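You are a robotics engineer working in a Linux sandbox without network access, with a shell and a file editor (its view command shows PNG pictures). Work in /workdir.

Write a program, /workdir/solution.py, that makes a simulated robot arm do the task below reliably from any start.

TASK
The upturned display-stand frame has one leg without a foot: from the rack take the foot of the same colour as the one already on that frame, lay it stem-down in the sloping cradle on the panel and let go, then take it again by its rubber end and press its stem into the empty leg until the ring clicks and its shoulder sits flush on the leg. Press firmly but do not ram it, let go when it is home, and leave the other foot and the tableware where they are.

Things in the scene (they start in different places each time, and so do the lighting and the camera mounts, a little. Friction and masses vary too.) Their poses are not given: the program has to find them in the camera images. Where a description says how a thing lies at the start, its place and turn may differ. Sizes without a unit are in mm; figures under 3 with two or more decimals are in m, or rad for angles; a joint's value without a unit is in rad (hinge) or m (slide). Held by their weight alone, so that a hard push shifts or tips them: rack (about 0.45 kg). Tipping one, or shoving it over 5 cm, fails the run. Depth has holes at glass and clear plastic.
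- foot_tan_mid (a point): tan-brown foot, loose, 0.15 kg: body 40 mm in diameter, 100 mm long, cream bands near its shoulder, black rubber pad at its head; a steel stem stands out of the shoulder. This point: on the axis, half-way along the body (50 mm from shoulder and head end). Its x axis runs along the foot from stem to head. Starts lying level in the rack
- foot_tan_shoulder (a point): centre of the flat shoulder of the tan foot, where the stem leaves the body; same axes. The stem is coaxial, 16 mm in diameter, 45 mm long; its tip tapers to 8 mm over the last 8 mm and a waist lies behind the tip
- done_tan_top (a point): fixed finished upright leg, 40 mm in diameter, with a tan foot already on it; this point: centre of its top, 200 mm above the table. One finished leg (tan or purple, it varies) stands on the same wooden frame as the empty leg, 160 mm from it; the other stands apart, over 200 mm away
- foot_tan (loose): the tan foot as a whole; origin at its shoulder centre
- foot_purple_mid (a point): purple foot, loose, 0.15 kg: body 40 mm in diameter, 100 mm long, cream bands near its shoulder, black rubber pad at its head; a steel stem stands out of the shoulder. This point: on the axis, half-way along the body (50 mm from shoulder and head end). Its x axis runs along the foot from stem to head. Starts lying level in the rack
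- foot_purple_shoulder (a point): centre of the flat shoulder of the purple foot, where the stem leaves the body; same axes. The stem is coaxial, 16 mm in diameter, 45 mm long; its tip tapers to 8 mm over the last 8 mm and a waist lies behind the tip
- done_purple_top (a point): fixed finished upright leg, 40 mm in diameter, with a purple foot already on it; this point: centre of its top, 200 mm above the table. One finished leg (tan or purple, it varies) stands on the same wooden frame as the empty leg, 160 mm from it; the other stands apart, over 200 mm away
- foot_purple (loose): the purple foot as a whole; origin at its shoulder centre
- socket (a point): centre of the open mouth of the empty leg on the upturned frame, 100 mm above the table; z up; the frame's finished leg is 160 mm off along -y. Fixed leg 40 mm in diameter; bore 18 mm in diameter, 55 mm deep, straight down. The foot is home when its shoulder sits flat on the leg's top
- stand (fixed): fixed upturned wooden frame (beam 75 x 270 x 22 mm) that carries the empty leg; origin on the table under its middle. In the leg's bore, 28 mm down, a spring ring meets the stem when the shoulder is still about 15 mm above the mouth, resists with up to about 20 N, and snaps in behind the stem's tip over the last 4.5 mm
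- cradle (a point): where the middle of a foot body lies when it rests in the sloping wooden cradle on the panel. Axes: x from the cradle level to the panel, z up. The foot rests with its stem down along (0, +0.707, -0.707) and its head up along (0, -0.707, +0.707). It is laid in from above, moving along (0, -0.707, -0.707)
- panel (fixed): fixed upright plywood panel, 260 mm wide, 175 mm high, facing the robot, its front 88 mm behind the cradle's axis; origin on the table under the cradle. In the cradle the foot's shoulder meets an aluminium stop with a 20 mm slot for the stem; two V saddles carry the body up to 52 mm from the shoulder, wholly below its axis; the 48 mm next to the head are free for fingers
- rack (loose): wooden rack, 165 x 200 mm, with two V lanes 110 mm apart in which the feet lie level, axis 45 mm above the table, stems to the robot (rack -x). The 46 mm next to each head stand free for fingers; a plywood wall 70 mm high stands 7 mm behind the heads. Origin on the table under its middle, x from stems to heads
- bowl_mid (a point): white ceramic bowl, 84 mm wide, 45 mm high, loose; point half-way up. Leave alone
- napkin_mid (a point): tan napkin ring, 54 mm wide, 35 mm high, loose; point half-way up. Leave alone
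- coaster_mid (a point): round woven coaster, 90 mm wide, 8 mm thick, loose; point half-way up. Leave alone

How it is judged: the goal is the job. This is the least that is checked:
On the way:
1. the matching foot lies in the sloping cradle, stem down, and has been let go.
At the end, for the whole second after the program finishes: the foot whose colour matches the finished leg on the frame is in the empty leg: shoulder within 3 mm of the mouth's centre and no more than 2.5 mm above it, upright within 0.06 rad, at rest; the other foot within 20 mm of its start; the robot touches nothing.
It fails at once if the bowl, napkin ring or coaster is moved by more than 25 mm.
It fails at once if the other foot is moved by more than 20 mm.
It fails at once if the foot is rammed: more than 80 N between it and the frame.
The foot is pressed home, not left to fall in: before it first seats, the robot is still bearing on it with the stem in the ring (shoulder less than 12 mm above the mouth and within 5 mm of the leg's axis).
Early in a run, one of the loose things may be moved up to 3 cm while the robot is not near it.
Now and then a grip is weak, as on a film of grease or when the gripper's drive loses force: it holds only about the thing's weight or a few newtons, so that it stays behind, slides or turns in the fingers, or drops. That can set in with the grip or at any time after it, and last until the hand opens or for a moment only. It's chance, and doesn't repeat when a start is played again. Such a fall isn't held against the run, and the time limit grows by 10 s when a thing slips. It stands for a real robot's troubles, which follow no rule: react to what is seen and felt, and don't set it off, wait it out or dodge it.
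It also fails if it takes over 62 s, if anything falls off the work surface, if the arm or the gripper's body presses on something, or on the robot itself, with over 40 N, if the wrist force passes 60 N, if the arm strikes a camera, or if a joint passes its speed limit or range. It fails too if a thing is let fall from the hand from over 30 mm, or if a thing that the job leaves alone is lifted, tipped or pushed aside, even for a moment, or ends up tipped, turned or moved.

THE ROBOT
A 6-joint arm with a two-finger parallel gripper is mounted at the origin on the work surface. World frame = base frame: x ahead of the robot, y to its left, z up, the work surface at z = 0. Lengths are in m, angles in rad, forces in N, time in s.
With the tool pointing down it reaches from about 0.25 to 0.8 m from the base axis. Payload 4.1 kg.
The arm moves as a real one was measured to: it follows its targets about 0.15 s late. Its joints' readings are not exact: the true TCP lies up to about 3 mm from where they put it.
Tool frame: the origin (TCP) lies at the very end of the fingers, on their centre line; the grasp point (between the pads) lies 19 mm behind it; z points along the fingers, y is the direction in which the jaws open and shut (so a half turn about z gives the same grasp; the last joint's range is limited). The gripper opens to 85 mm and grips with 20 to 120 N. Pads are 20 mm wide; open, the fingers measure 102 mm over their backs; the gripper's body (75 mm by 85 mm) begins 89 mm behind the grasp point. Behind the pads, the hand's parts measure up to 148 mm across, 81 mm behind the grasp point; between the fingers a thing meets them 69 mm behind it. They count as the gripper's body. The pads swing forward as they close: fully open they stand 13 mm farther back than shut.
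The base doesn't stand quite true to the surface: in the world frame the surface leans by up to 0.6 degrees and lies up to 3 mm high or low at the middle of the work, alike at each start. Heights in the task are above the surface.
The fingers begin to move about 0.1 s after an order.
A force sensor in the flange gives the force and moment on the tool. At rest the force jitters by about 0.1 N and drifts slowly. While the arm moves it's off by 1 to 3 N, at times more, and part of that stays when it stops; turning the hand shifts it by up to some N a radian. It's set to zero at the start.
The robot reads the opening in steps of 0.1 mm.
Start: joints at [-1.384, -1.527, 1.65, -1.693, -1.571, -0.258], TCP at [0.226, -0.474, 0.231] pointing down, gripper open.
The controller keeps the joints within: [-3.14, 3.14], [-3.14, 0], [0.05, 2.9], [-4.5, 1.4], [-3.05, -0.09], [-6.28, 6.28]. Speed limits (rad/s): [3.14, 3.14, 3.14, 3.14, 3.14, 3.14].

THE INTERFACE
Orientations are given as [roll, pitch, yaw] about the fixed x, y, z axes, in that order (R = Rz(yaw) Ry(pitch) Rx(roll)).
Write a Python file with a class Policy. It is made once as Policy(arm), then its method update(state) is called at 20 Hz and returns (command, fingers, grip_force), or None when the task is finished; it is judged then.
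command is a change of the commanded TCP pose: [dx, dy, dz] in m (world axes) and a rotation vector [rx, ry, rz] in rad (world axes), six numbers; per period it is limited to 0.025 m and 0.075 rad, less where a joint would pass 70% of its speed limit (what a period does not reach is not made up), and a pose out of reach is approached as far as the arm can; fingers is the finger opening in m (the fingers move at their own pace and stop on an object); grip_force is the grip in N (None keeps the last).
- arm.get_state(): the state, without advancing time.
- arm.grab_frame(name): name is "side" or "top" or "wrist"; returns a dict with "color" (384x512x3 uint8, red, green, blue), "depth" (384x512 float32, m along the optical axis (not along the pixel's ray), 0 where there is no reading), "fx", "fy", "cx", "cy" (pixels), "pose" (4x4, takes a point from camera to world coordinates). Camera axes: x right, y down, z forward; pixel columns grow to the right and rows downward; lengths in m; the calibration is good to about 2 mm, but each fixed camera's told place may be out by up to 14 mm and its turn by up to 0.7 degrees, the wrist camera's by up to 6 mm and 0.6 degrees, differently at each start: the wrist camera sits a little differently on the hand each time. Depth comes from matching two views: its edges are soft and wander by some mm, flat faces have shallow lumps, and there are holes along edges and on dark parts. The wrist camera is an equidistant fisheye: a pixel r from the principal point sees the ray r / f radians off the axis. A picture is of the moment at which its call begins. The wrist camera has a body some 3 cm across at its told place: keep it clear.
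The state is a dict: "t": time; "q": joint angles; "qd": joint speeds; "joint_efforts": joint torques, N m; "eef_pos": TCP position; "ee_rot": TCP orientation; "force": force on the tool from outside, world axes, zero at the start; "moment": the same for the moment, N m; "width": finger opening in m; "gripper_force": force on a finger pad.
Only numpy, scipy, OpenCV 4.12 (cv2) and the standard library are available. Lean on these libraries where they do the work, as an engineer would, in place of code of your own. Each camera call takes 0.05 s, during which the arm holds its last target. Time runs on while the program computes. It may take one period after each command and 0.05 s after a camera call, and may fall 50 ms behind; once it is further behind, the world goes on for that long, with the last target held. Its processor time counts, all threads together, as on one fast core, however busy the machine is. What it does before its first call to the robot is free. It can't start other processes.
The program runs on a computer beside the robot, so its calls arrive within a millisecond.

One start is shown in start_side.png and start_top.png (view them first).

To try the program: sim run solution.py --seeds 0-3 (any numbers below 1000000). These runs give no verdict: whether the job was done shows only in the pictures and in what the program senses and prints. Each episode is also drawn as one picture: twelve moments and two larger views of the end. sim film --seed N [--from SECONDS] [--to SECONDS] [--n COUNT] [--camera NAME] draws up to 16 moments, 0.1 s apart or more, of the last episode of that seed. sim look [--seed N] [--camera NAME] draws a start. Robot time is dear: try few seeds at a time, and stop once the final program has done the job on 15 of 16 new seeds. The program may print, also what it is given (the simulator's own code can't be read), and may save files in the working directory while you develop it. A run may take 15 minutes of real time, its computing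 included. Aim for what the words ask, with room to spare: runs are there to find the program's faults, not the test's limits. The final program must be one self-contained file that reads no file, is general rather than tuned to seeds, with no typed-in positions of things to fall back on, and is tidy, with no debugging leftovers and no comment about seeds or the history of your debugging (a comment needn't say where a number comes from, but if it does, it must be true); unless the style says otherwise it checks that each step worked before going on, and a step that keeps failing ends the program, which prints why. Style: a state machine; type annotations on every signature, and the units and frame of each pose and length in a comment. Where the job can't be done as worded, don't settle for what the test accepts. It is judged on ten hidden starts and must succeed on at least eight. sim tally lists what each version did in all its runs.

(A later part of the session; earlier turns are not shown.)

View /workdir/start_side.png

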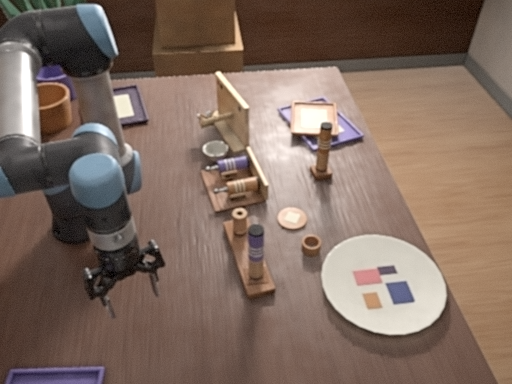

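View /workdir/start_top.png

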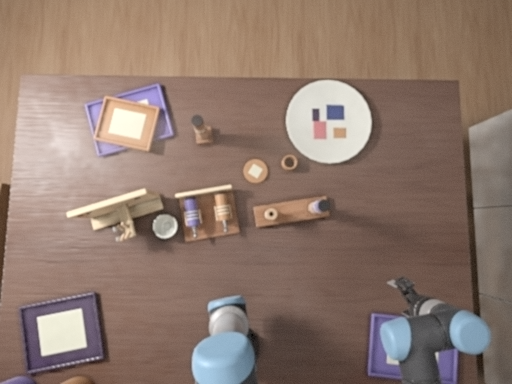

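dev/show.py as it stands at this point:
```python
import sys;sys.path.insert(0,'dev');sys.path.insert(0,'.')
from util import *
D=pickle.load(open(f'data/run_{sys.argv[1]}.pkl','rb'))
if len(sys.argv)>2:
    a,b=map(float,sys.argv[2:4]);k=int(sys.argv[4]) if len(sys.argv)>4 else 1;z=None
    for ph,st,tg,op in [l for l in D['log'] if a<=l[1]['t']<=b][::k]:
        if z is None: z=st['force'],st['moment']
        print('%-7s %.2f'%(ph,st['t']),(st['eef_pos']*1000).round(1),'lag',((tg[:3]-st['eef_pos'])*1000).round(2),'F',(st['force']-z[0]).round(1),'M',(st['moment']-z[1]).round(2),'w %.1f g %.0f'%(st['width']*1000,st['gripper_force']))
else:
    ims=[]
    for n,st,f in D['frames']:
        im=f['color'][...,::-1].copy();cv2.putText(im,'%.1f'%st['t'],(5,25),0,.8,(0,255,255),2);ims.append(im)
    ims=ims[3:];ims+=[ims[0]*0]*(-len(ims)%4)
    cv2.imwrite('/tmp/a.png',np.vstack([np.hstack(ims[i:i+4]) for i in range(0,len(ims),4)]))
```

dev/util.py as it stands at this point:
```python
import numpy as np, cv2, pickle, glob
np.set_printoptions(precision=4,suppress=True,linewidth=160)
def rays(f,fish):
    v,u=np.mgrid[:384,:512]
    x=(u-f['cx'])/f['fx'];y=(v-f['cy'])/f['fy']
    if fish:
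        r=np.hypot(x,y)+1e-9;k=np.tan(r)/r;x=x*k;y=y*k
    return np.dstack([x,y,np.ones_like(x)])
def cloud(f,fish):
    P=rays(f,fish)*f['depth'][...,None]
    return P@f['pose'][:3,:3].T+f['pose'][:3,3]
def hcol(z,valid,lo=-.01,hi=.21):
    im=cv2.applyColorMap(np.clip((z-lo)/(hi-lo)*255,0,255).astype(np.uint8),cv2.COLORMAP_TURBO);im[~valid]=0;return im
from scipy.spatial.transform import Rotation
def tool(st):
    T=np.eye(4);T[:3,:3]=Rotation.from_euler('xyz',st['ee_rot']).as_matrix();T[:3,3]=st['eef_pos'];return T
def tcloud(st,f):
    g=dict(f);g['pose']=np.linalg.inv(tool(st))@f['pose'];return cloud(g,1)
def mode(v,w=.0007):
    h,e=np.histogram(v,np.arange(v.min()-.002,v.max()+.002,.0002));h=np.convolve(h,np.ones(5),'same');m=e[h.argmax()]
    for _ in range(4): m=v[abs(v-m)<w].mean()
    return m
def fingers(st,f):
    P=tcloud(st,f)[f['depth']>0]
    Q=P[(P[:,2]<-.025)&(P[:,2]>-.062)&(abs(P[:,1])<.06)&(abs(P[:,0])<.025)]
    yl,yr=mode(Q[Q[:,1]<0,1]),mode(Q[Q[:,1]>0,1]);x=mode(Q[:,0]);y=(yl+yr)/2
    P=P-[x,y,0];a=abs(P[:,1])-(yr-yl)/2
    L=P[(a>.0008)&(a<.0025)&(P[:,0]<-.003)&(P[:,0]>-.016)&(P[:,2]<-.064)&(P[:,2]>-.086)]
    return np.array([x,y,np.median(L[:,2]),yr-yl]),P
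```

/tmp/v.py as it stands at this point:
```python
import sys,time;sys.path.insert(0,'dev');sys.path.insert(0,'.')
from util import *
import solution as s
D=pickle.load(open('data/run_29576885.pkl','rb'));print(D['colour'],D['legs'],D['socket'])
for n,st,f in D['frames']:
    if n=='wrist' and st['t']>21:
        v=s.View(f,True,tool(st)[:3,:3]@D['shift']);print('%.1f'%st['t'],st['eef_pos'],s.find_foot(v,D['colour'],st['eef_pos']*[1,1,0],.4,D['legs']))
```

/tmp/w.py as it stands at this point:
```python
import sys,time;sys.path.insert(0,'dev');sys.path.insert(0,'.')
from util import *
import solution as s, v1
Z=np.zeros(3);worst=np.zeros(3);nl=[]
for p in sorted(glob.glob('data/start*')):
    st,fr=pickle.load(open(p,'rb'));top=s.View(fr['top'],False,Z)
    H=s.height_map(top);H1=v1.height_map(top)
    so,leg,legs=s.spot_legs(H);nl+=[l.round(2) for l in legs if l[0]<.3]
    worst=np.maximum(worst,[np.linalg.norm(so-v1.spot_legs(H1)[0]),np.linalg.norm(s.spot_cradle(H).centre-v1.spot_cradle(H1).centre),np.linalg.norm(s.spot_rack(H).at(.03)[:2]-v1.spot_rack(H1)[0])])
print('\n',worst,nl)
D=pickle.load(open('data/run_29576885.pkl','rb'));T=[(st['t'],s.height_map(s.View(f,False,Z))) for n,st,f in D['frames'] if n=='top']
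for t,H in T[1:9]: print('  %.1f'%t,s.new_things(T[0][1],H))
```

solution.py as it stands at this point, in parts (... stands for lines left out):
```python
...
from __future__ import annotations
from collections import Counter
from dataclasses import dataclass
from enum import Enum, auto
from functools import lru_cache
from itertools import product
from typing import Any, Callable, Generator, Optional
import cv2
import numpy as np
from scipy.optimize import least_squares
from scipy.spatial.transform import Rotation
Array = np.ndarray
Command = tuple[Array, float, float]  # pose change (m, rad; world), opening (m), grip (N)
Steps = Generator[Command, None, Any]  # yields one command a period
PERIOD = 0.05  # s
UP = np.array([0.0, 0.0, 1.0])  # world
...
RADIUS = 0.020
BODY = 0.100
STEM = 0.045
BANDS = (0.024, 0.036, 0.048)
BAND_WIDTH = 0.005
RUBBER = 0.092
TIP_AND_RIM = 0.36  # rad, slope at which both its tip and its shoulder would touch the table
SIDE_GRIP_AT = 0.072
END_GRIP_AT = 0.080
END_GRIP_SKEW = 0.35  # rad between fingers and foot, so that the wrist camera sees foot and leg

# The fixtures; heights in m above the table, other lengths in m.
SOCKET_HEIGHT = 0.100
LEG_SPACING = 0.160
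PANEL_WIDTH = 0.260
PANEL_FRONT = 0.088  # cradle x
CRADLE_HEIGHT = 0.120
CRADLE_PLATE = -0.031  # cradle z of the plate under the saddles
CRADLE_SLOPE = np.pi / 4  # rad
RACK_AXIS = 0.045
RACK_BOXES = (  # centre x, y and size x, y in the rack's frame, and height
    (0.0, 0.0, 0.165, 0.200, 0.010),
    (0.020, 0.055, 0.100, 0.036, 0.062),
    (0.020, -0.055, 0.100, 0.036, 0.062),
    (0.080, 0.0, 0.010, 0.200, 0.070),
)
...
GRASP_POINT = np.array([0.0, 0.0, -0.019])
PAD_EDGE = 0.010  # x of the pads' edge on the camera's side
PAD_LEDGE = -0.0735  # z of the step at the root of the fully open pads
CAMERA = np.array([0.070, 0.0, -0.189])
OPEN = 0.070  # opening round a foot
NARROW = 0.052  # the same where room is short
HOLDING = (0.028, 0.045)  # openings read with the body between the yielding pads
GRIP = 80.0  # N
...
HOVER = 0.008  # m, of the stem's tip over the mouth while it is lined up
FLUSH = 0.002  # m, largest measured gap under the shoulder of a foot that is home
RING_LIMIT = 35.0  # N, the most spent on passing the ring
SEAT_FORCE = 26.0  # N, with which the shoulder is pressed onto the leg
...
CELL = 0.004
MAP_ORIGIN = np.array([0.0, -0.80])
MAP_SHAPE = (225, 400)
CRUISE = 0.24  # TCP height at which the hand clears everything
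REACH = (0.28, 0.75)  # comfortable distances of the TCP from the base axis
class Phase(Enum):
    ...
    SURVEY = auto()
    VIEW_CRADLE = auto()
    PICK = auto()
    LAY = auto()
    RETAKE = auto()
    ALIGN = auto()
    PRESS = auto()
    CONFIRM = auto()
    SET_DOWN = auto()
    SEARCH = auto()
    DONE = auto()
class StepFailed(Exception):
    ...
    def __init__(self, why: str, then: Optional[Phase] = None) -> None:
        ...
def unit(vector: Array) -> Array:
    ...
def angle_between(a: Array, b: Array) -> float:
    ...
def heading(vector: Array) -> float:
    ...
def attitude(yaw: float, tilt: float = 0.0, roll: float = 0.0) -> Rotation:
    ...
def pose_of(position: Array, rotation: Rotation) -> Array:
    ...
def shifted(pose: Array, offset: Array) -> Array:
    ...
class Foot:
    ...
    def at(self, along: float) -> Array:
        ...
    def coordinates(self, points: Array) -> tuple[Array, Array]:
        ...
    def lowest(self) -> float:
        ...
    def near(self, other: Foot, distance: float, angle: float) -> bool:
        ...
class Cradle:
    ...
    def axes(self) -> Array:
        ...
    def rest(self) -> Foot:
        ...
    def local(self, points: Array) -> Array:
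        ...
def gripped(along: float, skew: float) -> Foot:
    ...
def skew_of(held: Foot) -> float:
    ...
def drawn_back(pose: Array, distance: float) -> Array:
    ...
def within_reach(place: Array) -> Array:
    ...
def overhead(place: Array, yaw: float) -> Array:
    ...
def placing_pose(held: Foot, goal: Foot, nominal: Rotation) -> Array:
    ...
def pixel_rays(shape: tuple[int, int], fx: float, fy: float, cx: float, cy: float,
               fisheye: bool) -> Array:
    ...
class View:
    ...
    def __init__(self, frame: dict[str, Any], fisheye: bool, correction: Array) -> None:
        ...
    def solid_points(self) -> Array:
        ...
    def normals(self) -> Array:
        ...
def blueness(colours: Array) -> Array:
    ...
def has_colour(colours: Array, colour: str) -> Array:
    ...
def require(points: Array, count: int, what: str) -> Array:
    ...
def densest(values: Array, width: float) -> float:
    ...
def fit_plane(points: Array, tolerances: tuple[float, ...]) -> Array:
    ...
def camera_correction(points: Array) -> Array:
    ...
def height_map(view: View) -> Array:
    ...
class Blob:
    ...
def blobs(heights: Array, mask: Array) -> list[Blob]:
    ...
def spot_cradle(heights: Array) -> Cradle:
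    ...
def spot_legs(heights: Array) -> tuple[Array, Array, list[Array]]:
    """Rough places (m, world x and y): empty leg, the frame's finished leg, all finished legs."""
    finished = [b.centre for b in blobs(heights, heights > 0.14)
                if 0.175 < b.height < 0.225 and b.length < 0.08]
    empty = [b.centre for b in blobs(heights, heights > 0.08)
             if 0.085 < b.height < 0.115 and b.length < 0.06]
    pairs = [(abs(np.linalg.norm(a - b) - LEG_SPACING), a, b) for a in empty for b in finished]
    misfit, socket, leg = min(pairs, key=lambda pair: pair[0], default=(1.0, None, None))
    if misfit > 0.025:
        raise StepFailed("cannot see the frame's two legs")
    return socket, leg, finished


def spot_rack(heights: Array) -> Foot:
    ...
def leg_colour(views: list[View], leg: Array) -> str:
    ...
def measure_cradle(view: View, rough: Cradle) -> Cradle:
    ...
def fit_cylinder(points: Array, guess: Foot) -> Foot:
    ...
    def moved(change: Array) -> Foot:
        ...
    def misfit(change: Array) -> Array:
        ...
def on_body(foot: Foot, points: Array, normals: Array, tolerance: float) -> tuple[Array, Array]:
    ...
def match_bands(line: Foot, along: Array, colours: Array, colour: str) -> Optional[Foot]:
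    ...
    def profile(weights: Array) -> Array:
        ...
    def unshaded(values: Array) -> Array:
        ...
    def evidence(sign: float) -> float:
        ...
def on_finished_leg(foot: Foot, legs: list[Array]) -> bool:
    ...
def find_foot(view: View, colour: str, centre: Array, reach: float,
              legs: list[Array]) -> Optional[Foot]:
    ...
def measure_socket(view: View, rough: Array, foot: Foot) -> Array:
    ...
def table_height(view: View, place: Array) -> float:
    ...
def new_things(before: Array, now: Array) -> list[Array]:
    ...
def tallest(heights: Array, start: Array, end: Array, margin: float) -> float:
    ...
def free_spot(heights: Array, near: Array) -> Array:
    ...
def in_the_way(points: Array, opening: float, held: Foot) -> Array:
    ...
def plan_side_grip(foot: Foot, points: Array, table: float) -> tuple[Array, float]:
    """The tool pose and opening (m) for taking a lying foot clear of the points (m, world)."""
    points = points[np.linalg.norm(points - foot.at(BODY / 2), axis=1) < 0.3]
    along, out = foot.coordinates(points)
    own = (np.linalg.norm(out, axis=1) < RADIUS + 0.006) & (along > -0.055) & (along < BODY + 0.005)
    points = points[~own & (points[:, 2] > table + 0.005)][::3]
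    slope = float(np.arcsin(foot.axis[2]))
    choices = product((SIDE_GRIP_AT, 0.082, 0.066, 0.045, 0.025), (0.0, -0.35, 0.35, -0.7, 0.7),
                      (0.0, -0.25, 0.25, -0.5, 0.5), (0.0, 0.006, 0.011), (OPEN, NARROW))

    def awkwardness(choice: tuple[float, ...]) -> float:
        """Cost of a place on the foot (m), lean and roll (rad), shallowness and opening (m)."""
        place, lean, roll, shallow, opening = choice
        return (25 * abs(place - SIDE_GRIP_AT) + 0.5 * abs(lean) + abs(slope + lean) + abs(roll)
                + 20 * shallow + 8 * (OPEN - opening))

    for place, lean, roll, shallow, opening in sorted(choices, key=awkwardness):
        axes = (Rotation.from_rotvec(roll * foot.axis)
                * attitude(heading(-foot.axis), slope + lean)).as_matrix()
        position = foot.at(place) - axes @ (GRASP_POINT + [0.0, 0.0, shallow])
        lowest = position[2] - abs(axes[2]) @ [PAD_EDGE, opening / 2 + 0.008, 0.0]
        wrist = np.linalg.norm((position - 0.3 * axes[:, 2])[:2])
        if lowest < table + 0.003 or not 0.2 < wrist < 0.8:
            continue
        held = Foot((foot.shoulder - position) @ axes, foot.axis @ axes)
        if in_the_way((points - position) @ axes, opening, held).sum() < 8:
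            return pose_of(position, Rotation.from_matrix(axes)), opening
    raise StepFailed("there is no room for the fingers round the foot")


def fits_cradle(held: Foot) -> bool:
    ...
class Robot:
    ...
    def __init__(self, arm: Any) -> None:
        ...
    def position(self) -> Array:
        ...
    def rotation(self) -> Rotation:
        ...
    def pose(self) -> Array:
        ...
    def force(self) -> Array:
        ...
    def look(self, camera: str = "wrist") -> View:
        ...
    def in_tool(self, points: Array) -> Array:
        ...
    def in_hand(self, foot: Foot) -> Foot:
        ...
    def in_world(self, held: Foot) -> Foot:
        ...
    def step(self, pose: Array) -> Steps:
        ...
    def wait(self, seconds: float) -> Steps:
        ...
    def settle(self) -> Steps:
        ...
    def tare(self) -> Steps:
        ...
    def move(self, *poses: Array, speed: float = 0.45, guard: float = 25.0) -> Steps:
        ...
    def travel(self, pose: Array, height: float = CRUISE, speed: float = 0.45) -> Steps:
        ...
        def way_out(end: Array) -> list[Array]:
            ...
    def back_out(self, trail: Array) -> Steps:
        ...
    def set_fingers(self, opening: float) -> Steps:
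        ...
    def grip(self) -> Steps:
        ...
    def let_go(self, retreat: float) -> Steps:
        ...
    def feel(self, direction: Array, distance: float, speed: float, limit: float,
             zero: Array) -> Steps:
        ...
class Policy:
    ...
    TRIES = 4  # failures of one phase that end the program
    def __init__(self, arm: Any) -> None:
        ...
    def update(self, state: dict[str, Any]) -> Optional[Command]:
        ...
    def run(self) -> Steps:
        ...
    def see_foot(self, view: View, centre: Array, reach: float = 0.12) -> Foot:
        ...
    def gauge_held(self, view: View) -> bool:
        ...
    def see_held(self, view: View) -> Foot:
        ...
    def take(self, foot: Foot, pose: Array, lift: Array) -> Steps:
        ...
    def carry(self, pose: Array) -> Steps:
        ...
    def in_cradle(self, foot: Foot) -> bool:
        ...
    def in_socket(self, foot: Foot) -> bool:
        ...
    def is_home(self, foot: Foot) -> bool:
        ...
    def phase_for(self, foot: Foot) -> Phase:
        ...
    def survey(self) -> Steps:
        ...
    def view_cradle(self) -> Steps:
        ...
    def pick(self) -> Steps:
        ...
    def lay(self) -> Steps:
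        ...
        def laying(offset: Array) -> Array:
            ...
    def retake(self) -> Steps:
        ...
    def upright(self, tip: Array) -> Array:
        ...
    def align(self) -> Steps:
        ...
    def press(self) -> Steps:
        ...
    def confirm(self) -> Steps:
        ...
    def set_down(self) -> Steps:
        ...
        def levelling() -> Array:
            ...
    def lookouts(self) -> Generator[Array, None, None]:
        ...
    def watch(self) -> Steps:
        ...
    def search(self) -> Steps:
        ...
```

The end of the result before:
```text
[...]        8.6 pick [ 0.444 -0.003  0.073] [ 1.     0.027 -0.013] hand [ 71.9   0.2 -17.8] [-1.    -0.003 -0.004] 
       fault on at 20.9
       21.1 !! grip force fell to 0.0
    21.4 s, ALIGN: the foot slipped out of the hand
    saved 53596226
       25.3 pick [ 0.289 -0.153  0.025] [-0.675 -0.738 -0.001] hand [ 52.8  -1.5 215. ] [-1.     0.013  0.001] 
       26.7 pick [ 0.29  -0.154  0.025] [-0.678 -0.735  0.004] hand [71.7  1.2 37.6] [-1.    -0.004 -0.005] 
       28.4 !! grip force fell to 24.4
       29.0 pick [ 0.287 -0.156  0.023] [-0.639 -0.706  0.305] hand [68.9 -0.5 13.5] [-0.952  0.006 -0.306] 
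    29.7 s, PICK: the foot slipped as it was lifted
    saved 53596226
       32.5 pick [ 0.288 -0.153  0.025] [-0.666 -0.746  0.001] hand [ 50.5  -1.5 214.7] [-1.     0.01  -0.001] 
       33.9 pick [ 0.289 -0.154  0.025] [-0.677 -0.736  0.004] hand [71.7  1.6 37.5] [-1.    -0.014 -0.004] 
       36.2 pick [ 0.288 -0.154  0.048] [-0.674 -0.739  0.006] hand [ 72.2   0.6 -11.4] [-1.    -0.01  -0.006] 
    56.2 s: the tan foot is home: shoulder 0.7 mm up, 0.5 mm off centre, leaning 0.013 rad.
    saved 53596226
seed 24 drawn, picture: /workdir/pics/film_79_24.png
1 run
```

```bash
cd /workdir; python3 - <<'E'
t=open('solution.py').read()
def rep(a,b):
    global t
    assert t.count(a)==1,a
    t=t.replace(a,b)
rep('''    pairs = [(abs(np.linalg.norm(a - b) - LEG_SPACING), a, b) for a in empty for b in finished]
''','''    pairs = [(abs(np.linalg.norm(a - b) - LEG_SPACING), a, b) for a in empty for b in finished
             if abs(tallest(heights, (a + b) / 2, (a + b) / 2, 0.008) - BEAM_HEIGHT) < 0.014]
''')
rep("LEG_SPACING = 0.160\n","BEAM_HEIGHT = 0.022\nLEG_SPACING = 0.160\n")
rep('''    points = points[np.linalg.norm(points - foot.at(BODY / 2), axis=1) < 0.3]
''','''    middle = foot.at(BODY / 2)
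    if np.linalg.norm(within_reach(middle) - middle[:2]) > 0.1:
        raise StepFailed("the foot lies out of reach")
    points = points[np.linalg.norm(points - middle, axis=1) < 0.3]
''')
open('solution.py','w').write(t)
t=open('/tmp/w.py').read()
t=t.replace("nl+=[l.round(2) for l in legs if l[0]<.3]","nl+=[round(s.tallest(H,(so+leg)/2,(so+leg)/2,.008),3)]").split("D=pickle")[0]
open('/tmp/w.py','w').write(t)
E
python3 /tmp/w.py; awk 'length>100{print FILENAME": "FNR": "length}' solution.py
python3 - <<'E'
import ast
for n in ast.walk(ast.parse(open('/workdir/solution.py').read())):
    if isinstance(n,ast.FunctionDef):
        a=[x for x in n.args.args+n.args.kwonlyargs+([n.args.vararg] if n.args.vararg else []) if x.arg!='self' and x.annotation is None]
        if a or n.returns is None: print('unannotated',n.name)
E
sim run solution.py --seeds 2000-2003 | grep -v drawn; sim run solution.py --seeds 2004-2007 | grep -v drawn
```

```text

 [0.0002 0.0003 0.    ] [0.026, 0.026, 0.027, 0.026, 0.026, 0.027, 0.028, 0.028, 0.027, 0.028, 0.032, 0.029, 0.024, 0.025, 0.031, 0.026, 0.029, 0.024, 0.024, 0.026, 0.027, 0.028, 0.026, 0.027, 0.03, 0.027, 0.028, 0.027, 0.025, 0.027, 0.029, 0.025, 0.023, 0.024, 0.028, 0.025, 0.025, 0.028, 0.027, 0.03]
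seed 2000: ran (29.6 s, 0.1 s of it while the program computed)
  peaks (forces smoothed over 0.04 s; joint_speed as a share of its limit): {'wrist_N': 27.78, 'joint_speed': 0.59}
  printed:
    28.2 s: the purple foot is home: shoulder -0.1 mm up, 0.6 mm off centre, leaning 0.011 rad.
seed 2001: ran (30.02 s, 0.12 s of it while the program computed)
  peaks (forces smoothed over 0.04 s; joint_speed as a share of its limit): {'wrist_N': 26.78, 'joint_speed': 0.6}
  printed:
    28.7 s: the purple foot is home: shoulder 0.7 mm up, 0.5 mm off centre, leaning 0.007 rad.
seed 2002: ran (33.78 s, 0.28 s of it while the program computed)
  peaks (forces smoothed over 0.04 s; joint_speed as a share of its limit): {'wrist_N': 27.21, 'joint_speed': 0.56}
  printed:
    13.8 s, LAY: the hand met something on its way
    32.4 s: the purple foot is home: shoulder 0.6 mm up, 0.3 mm off centre, leaning 0.016 rad.
seed 2003: ran (29.64 s, 0.19 s of it while the program computed)
  peaks (forces smoothed over 0.04 s; joint_speed as a share of its limit): {'wrist_N': 26.87, 'joint_speed': 0.58}
  printed:
    28.3 s: the purple foot is home: shoulder 0.4 mm up, 0.3 mm off centre, leaning 0.020 rad.
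4 run
seed 2004: ran (30.12 s, 0.32 s of it while the program computed)
  peaks (forces smoothed over 0.04 s; joint_speed as a share of its limit): {'wrist_N': 27.62, 'joint_speed': 0.57}
  printed:
    28.8 s: the tan foot is home: shoulder 0.8 mm up, 0.6 mm off centre, leaning 0.019 rad.
seed 2005: ran (29.83 s, 0.18 s of it while the program computed)
  peaks (forces smoothed over 0.04 s; joint_speed as a share of its limit): {'wrist_N': 28.18, 'joint_speed': 0.56}
  printed:
    28.5 s: the purple foot is home: shoulder 1.9 mm up, 0.4 mm off centre, leaning 0.008 rad.
seed 2006: ran (30.12 s, 0.33 s of it while the program computed)
  peaks (forces smoothed over 0.04 s; joint_speed as a share of its limit): {'wrist_N': 27.88, 'joint_speed': 0.59}
  printed:
    28.8 s: the purple foot is home: shoulder 0.2 mm up, 0.7 mm off centre, leaning 0.019 rad.
seed 2007: ran (30.52 s, 0.22 s of it while the program computed)
  peaks (forces smoothed over 0.04 s; joint_speed as a share of its limit): {'wrist_N': 28.04, 'joint_speed': 0.6}
  printed:
    29.2 s: the purple foot is home: shoulder 0.2 mm up, 0.3 mm off centre, leaning 0.011 rad.
4 run
```

```bash
cd /workdir; sim film --seed 2002 --from 11.4 --to 14.2 --n 12 --camera wrist; sim film --seed 2005 --from 27 --to 29.5 --n 2 --camera wrist; sim run dev/rec.py --seeds 2005-2005
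```

```text
picture: /workdir/pics/part_5_2002.png
picture: /workdir/pics/part_6_2005.png
seed 2005: ran (29.95 s, 0.2 s of it while the program computed)
  peaks (forces smoothed over 0.04 s; joint_speed as a share of its limit): {'wrist_N': 26.91, 'joint_speed': 0.56}
  printed:
       5.1 pick [0.414 0.152 0.049] [ 0.998  0.065 -0.013] hand [ 64.3  42.2 191.2] [-0.998  0.065  0.013] 
       6.6 pick [0.414 0.152 0.049] [ 0.998  0.06  -0.011] hand [71.5  0.  30.8] [-1.    -0.005 -0.002] 
       8.7 pick [0.415 0.152 0.073] [ 0.998  0.061 -0.014] hand [ 71.3   0.3 -18.1] [-1.    -0.004  0.001] 
       11.6 lay [0.542 0.417 0.209] [ 0.061 -0.705  0.707] hand [ 71.8   0.4 -18.1] [-1.    -0.004  0.001] cradle [  0.  -86.3  84.7] ang 0.000
       12.7 lay [0.54  0.438 0.111] [ 0.06  -0.704  0.708] hand [ 71.3   0.3 -18.1] [-1.    -0.004  0.   ] cradle [-0.1 -2.6 30. ] ang 0.001
       14.3 lay [0.542 0.418 0.09 ] [ 0.061 -0.709  0.702] hand [ 71.6   0.3 -18.5] [-1.    -0.004  0.007] cradle [-0.5 -1.4  0.8] ang 0.007
       17.2 retake [0.541 0.419 0.088] [ 0.069 -0.704  0.707] hand [ 28.   -1.3 106.2] [-0.343  0.009 -0.939] cradle [-0.8  0.2  0.3] ang 0.009
       19.3 retake [0.541 0.419 0.113] [ 0.065 -0.707  0.704] hand [27.6  0.4 56.2] [-0.347 -0.004 -0.938] cradle [ -0.6 -17.1  17.6] ang 0.006
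       22.4 align [ 0.467 -0.171  0.189] [0.006 0.001 1.   ] hand [27.5  0.3 55.6] [-0.347  0.001 -0.938] sock [  2.7 -11.3  89.2]
       23.1 align [ 0.459 -0.166  0.156] [-0.005 -0.003  1.   ] hand [27.6  0.5 55.8] [-0.349 -0.005 -0.937] sock [ 0.2  0.1 52.9]
       27.1 press [ 0.459 -0.165  0.104] [ 0.004 -0.003  1.   ] hand [28.3  0.2 55.7] [-0.355  0.    -0.935] sock [-0.  -0.   0.7]
       28.6 confirm [ 0.459 -0.166  0.105] [0.013 0.008 1.   ] hand [ 26.2   0.2 114.4] [-0.345  0.01  -0.939] sock [-0.3 -0.6  0.9]
    28.6 s: the purple foot is home: shoulder 0.9 mm up, 0.7 mm off centre, leaning 0.015 rad.
    saved 81260481
seed 2005 drawn, picture: /workdir/pics/film_88_2005.png
1 run
```

View /workdir/pics/part_5_2002.png

View /workdir/pics/part_6_2005.png

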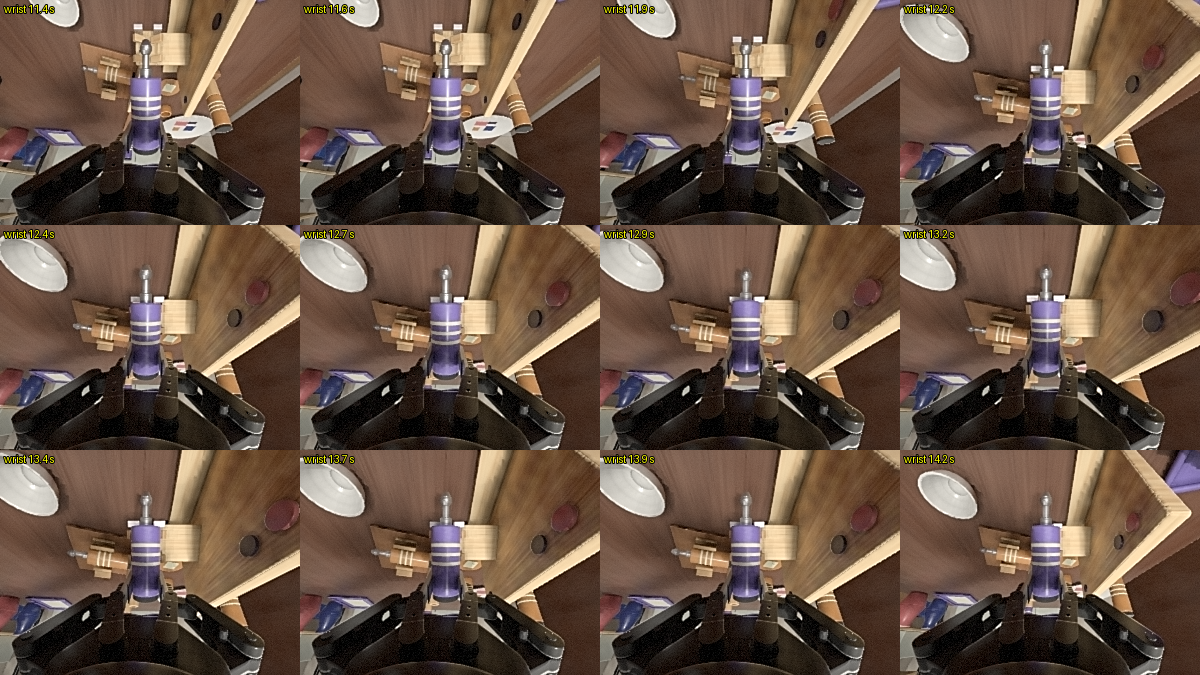

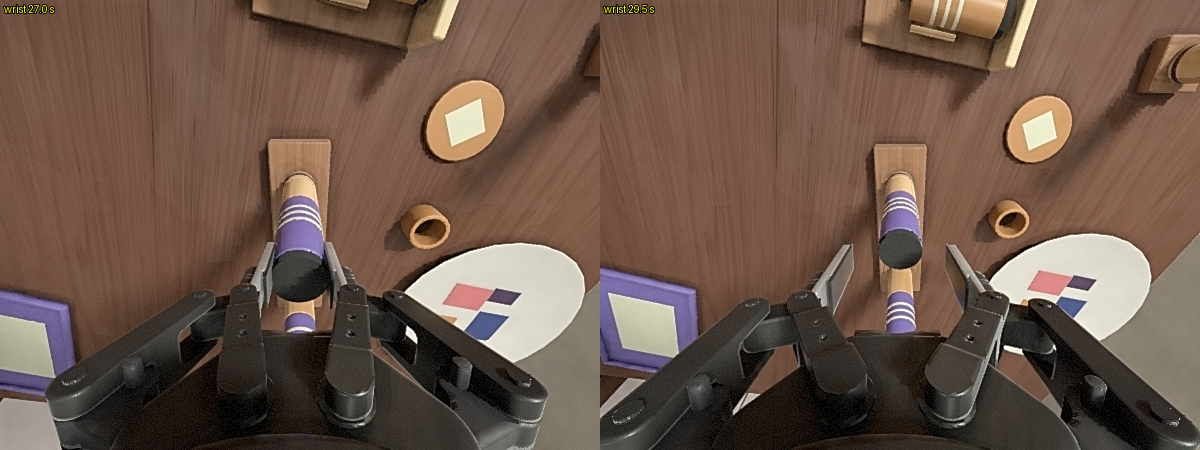

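```bash
cd /workdir; sim run dev/rec.py --seeds 2002-2002 | tee /tmp/o.txt | head -20; T=$(grep saved /tmp/o.txt | tail -1 | awk '{print $2}'); python3 dev/show.py $T 12.6 14.4 1; cat > /tmp/v.py <<'E'
import sys,time;sys.path.insert(0,'dev');sys.path.insert(0,'.')
from util import *
import solution as s
for p in sorted(glob.glob('data/run_*')):
    D=pickle.load(open(p,'rb'));c=s.Cradle(**D['cradle']);L=D['log']
    tr=[l[1]['t'] for l in L if l[0]=='retake']
    if not tr: continue
    n,st,f=[x for x in D['frames'] if x[1]['t']>tr[0]+.3][0]
    foot=s.find_foot(s.View(f,True,tool(st)[:3,:3]@D['shift']),D['colour'],c.centre,.12,D['legs'])
    F=np.array([l[1]['force'] for l in L if l[0]=='lay' and tr[0]-3<l[1]['t']<tr[0]-.7])
    print(p[9:17],(c.local(foot.at(.05))*1e3).round(1),(foot.axis@c.axes).round(3),'F',np.linalg.norm(F-F[0],axis=1).max().round(1))
E
python3 /tmp/v.py
```

```text
seed 2002: ran (29.36 s, 0.11 s of it while the program computed)
  peaks (forces smoothed over 0.04 s; joint_speed as a share of its limit): {'wrist_N': 26.81, 'joint_speed': 0.56}
  printed:
       4.8 pick [ 0.407 -0.036  0.05 ] [ 0.979 -0.203 -0.004] hand [ 54.2 -70.  190. ] [-1.    -0.004  0.004] 
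       6.3 pick [ 0.406 -0.035  0.049] [ 0.98  -0.201 -0.004] hand [72.6  0.6 32.3] [-1.     0.002  0.   ] 
       8.5 pick [ 0.406 -0.035  0.073] [ 0.979 -0.206 -0.008] hand [ 71.8   0.2 -18.1] [-1.    -0.003  0.004] 
       11.2 lay [0.554 0.211 0.21 ] [ 0.078 -0.703  0.706] hand [ 71.9  -0.  -18.2] [-1.     0.003  0.004] cradle [ -0.1 -86.6  84.7] ang 0.006
       12.2 lay [0.552 0.232 0.111] [ 0.068 -0.702  0.709] hand [ 71.7   0.2 -18. ] [-1.    -0.002  0.002] cradle [-0.1 -2.3 30. ] ang 0.005
       13.9 lay [0.554 0.213 0.091] [ 0.071 -0.707  0.703] hand [ 72.1   0.3 -18.4] [-1.    -0.002  0.007] cradle [ 0.4 -1.6  1.5] ang 0.005
       16.8 retake [0.554 0.213 0.087] [ 0.08  -0.694  0.716] hand [ 27.3  -0.3 107.3] [-0.332  0.008 -0.943] cradle [ 0.1  1.  -0.1] ang 0.015
       18.9 retake [0.554 0.214 0.111] [ 0.075 -0.697  0.713] hand [28.   0.5 57. ] [-0.347 -0.005 -0.938] cradle [  0.2 -15.4  17.3] ang 0.009
       21.4 align [ 0.542 -0.202  0.191] [ 0.    -0.001  1.   ] hand [28.2  0.5 56.7] [-0.348 -0.005 -0.938] sock [ -2.5 -11.2  90.9]
       22.2 align [ 0.536 -0.206  0.157] [0.    0.001 1.   ] hand [28.1  0.5 56.8] [-0.347 -0.005 -0.938] sock [-0.1 -0.  52.9]
       26.5 press [ 0.536 -0.205  0.104] [ 0.003 -0.     1.   ] hand [28.2 -0.1 56.5] [-0.349  0.002 -0.937] sock [ 0.3 -0.   0.3]
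       27.9 confirm [ 0.536 -0.205  0.104] [0.018 0.012 1.   ] hand [ 27.2   0.5 114.7] [-0.333  0.01  -0.943] sock [-0.1  0.2  0.4]
    27.9 s: the purple foot is home: shoulder 0.4 mm up, 0.2 mm off centre, leaning 0.021 rad.
    saved 88251507
seed 2002 drawn, picture: /workdir/pics/film_89_2002.png
1 run
lay     12.60 [558.8 163.8 143.8] lag [ 1.05 -9.75 -9.8 ] F [0. 0. 0.] M [0. 0. 0.] w 35.2 g 81
lay     12.65 [559.  161.4 141.4] lag [ 1.01 -9.33 -9.36] F [-0.   0.5 -0.2] M [-0.   -0.02  0.01] w 35.2 g 81
lay     12.70 [559.3 158.8 138.8] lag [ 0.89 -8.   -8.  ] F [-0.3  0.6 -0.8] M [ 0.01 -0.01  0.01] w 35.2 g 81
lay     12.75 [559.5 156.4 136.3] lag [ 0.71 -6.09 -6.02] F [-0.1  0.3 -0.7] M [-0.01 -0.02  0.  ] w 35.2 g 81
lay     12.80 [559.7 154.3 134.1] lag [ 0.53 -4.06 -3.95] F [-0.1  0.5 -0.5] M [-0.01 -0.02  0.01] w 35.2 g 81
lay     12.85 [559.9 152.6 132.4] lag [ 0.39 -2.44 -2.29] F [ 0.  -0.1 -0.7] M [-0.   -0.01  0.  ] w 35.2 g 81
lay     12.90 [560.  151.5 131.3] lag [ 0.27 -1.33 -1.2 ] F [ 0.3 -0.2 -0.9] M [-0.01 -0.01  0.01] w 35.2 g 81
lay     12.95 [560.1 150.9 130.7] lag [ 0.19 -0.7  -0.56] F [ 0.3  0.2 -0.2] M [-0.01 -0.02  0.01] w 35.2 g 81
lay     13.00 [560.1 150.6 130.4] lag [ 0.15 -0.35 -0.2 ] F [ 0.1  0.2 -0.5] M [ 0.   -0.03  0.02] w 35.2 g 81
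lay     13.05 [560.1 150.4 130.2] lag [ 0.12 -0.17 -0.03] F [-0.1  0.2 -0.3] M [-0.01 -0.02  0.01] w 35.2 g 81
lay     13.10 [560.2 150.3 130.1] lag [ 0.1  -0.1   0.06] F [ 0.1  0.2 -0.7] M [-0.   -0.02  0.01] w 35.2 g 81
lay     13.15 [560.2 150.3 130. ] lag [ 0.1  -0.06  0.11] F [ 0.   0.2 -0.3] M [-0.   -0.01  0.  ] w 35.2 g 81
lay     13.20 [560.2 150.2 130. ] lag [ 0.09 -0.04  0.11] F [ 0.2  0.2 -0.3] M [-0.01 -0.02  0.01] w 35.2 g 81
lay     13.25 [560.2 150.2 130. ] lag [ 0.12 -0.31 -0.15] F [ 0.1  0.2 -0.4] M [-0.01 -0.01  0.  ] w 35.2 g 81
lay     13.30 [560.2 150.2 130. ] lag [ 0.15 -0.58 -0.41] F [ 0.3  0.  -0.5] M [-0.01 -0.02  0.  ] w 35.2 g 81
lay     13.35 [560.2 150.2 130. ] lag [ 0.16 -0.8  -0.65] F [ 0.3  0.4 -0.3] M [-0.   -0.02 -0.  ] w 35.2 g 81
lay     13.40 [560.2 150.  129.8] lag [ 0.17 -0.94 -0.79] F [ 0.2  0.2 -0.2] M [-0.   -0.02  0.01] w 35.2 g 81
lay     13.45 [560.2 149.8 129.6] lag [ 0.19 -1.03 -0.86] F [ 0.2  0.1 -0.5] M [-0.01 -0.02  0.01] w 35.2 g 81
lay     13.50 [560.3 149.6 129.4] lag [ 0.14 -1.08 -0.94] F [1.2 1.3 0.4] M [ 0.06 -0.24  0.19] w 35.2 g 81
lay     13.55 [560.4 149.4 129.2] lag [ 0.03 -1.16 -1.07] F [2.1 2.6 1.5] M [ 0.11 -0.4   0.34] w 35.2 g 81
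lay     13.60 [560.6 149.2 129.1] lag [-0.07 -1.26 -1.2 ] F [2.4 3.4 2.3] M [ 0.16 -0.58  0.49] w 35.2 g 81
lay     13.65 [560.7 149.  128.9] lag [-0.31 -0.02 -0.01] F [3.2 4.7 3. ] M [ 0.23 -0.77  0.66] w 35.2 g 81
lay     13.70 [560.8 148.8 128.8] lag [-0.45  0.19  0.15] F [4.  5.3 3.8] M [ 0.28 -0.95  0.81] w 35.2 g 81
lay     13.75 [560.9 148.8 128.8] lag [-0.47  0.15  0.12] F [4.1 5.4 2.6] M [ 0.43 -1.01  0.87] w 35.2 g 81
lay     13.80 [560.8 149.  128.9] lag [-0.4  -0.02  0.03] F [4.4 3.8 1.2] M [ 0.39 -0.98  0.84] w 35.2 g 81
lay     13.85 [560.8 149.1 129. ] lag [-0.36 -0.08 -0.05] F [3.6 3.1 1.1] M [ 0.27 -0.89  0.74] w 35.2 g 81
lay     13.90 [560.7 149.1 129. ] lag [-0.32 -0.11 -0.11] F [3.4 2.8 1. ] M [ 0.22 -0.84  0.71] w 35.2 g 81
lay     14.00 [560.7 149.1 129.1] lag [-0.31 -0.16 -0.16] F [3.6 2.9 1.1] M [ 0.22 -0.83  0.71] w 35.2 g 81
lay     14.05 [560.7 149.1 129.1] lag [-0.3  -0.16 -0.17] F [3.6 2.7 1.1] M [ 0.2  -0.83  0.7 ] w 35.2 g 81
lay     14.10 [560.5 149.1 129. ] lag [-0.08 -0.08 -0.04] F [0.1 0.3 0.4] M [-0.25 -0.03  0.01] w 41.3 g 0
lay     14.15 [560.4 149.  128.9] lag [ 0.   -0.02  0.01] F [-0.   0.4  0.6] M [-0.24 -0.03  0.01] w 48.7 g 0
lay     14.20 [560.4 149.  128.9] lag [0. 0. 0.] F [0.  0.4 0.9] M [-0.24 -0.03  0.01] w 56.2 g 0
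lay     14.25 [560.4 149.  128.9] lag [0.01 0.01 0.01] F [0.1 0.4 0.8] M [-0.25 -0.03  0.  ] w 63.7 g 0
lay     14.30 [560.4 149.  128.9] lag [0.01 0.01 0.01] F [0.1 0.3 0.8] M [-0.26 -0.03  0.01] w 69.6 g 0
lay     14.35 [560.4 149.  128.9] lag [0.01 0.   0.02] F [-0.   0.4  0.6] M [-0.25 -0.03  0.01] w 70.0 g 0
lay     14.40 [560.4 149.  128.9] lag [-0.07  0.74  0.74] F [0.  0.4 0.7] M [-0.25 -0.03  0.01] w 70.0 g 0
03738694 [-1.   1.9  0.4] [ 0.    -1.     0.012] F 8.1
03764370 [-0.5  2.2  0.9] [ 0.011 -1.     0.009] F 8.3
03787982 [-0.3  1.9 -0.3] [-0.002 -1.     0.012] F 5.9
29576885 [-0.3 -0.4  0.3] [ 0.001 -1.     0.002] F 10.9
29581821 [-0.2  0.4  0.8] [ 0.007 -1.     0.004] F 7.3
29618417 [-0.3  1.5 -0. ] [-0.003 -1.     0.007] F 7.6
32936753 [-0.2  0.6  0.5] [ 0.011 -1.     0.005] F 7.6
32947975 [-0.3  0.5  0.2] [-0.007 -1.     0.011] F 12.3
32960620 [-0.8  0.6 -0.7] [-0.011 -1.     0.003] F 8.0
53289734 [-0.2  1.3  0.5] [-0.006 -1.     0.011] F 3.8
53291415 [-0.3  0.3  0.6] [ 0.006 -1.     0.003] F 8.5
53297213 [-0.8 -0.   0.6] [-0.003 -1.    -0.001] F 16.8
53596226 [-0.5 -0.1  0.3] [ 0.007 -1.     0.005] F 11.5
63473632 [0.2 0.9 0.6] [ 0.009 -1.     0.006] F 7.8
63489206 [-0.1 -0.1 -0.5] [ 0.004 -1.     0.009] F 7.8
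69847824 [-0.5  1.4 -0. ] [ 0.003 -1.     0.006] F 7.9
75792882 [-0.2  0.9 -0.4] [ 0.004 -1.     0.004] F 10.1
75792958 [ 0.1  1.  -0.5] [ 0.002 -1.     0.012] F 10.2
75793321 [-0.4 -0.   0.6] [-0.001 -1.     0.003] F 16.4
81260481 [-0.8  0.2  0.3] [ 0.009 -1.     0.   ] F 7.8
88251507 [ 0.1  1.  -0.1] [ 0.008 -1.     0.012] F 8.1
92439489 [-0.3  0.4 -0.2] [-0.003 -1.     0.003] F 9.2
92439546 [-0.4  1.5  0.2] [ 0.003 -1.     0.009] F 9.1
92439588 [-0.5  1.1  0.6] [ 0.003 -1.    -0.   ] F 7.8
92439785 [-0.2  1.2  0.9] [ 0.006 -1.     0.008] F 7.4
95645448 [-0.   1.1  0.7] [ 0.01  -1.     0.009] F 8.0
95695489 [-1.   0.7 -0.3] [-0.001 -1.     0.008] F 13.3
95696471 [-0.7  0.8 -0.1] [-0.001 -1.     0.001] F 9.2
```

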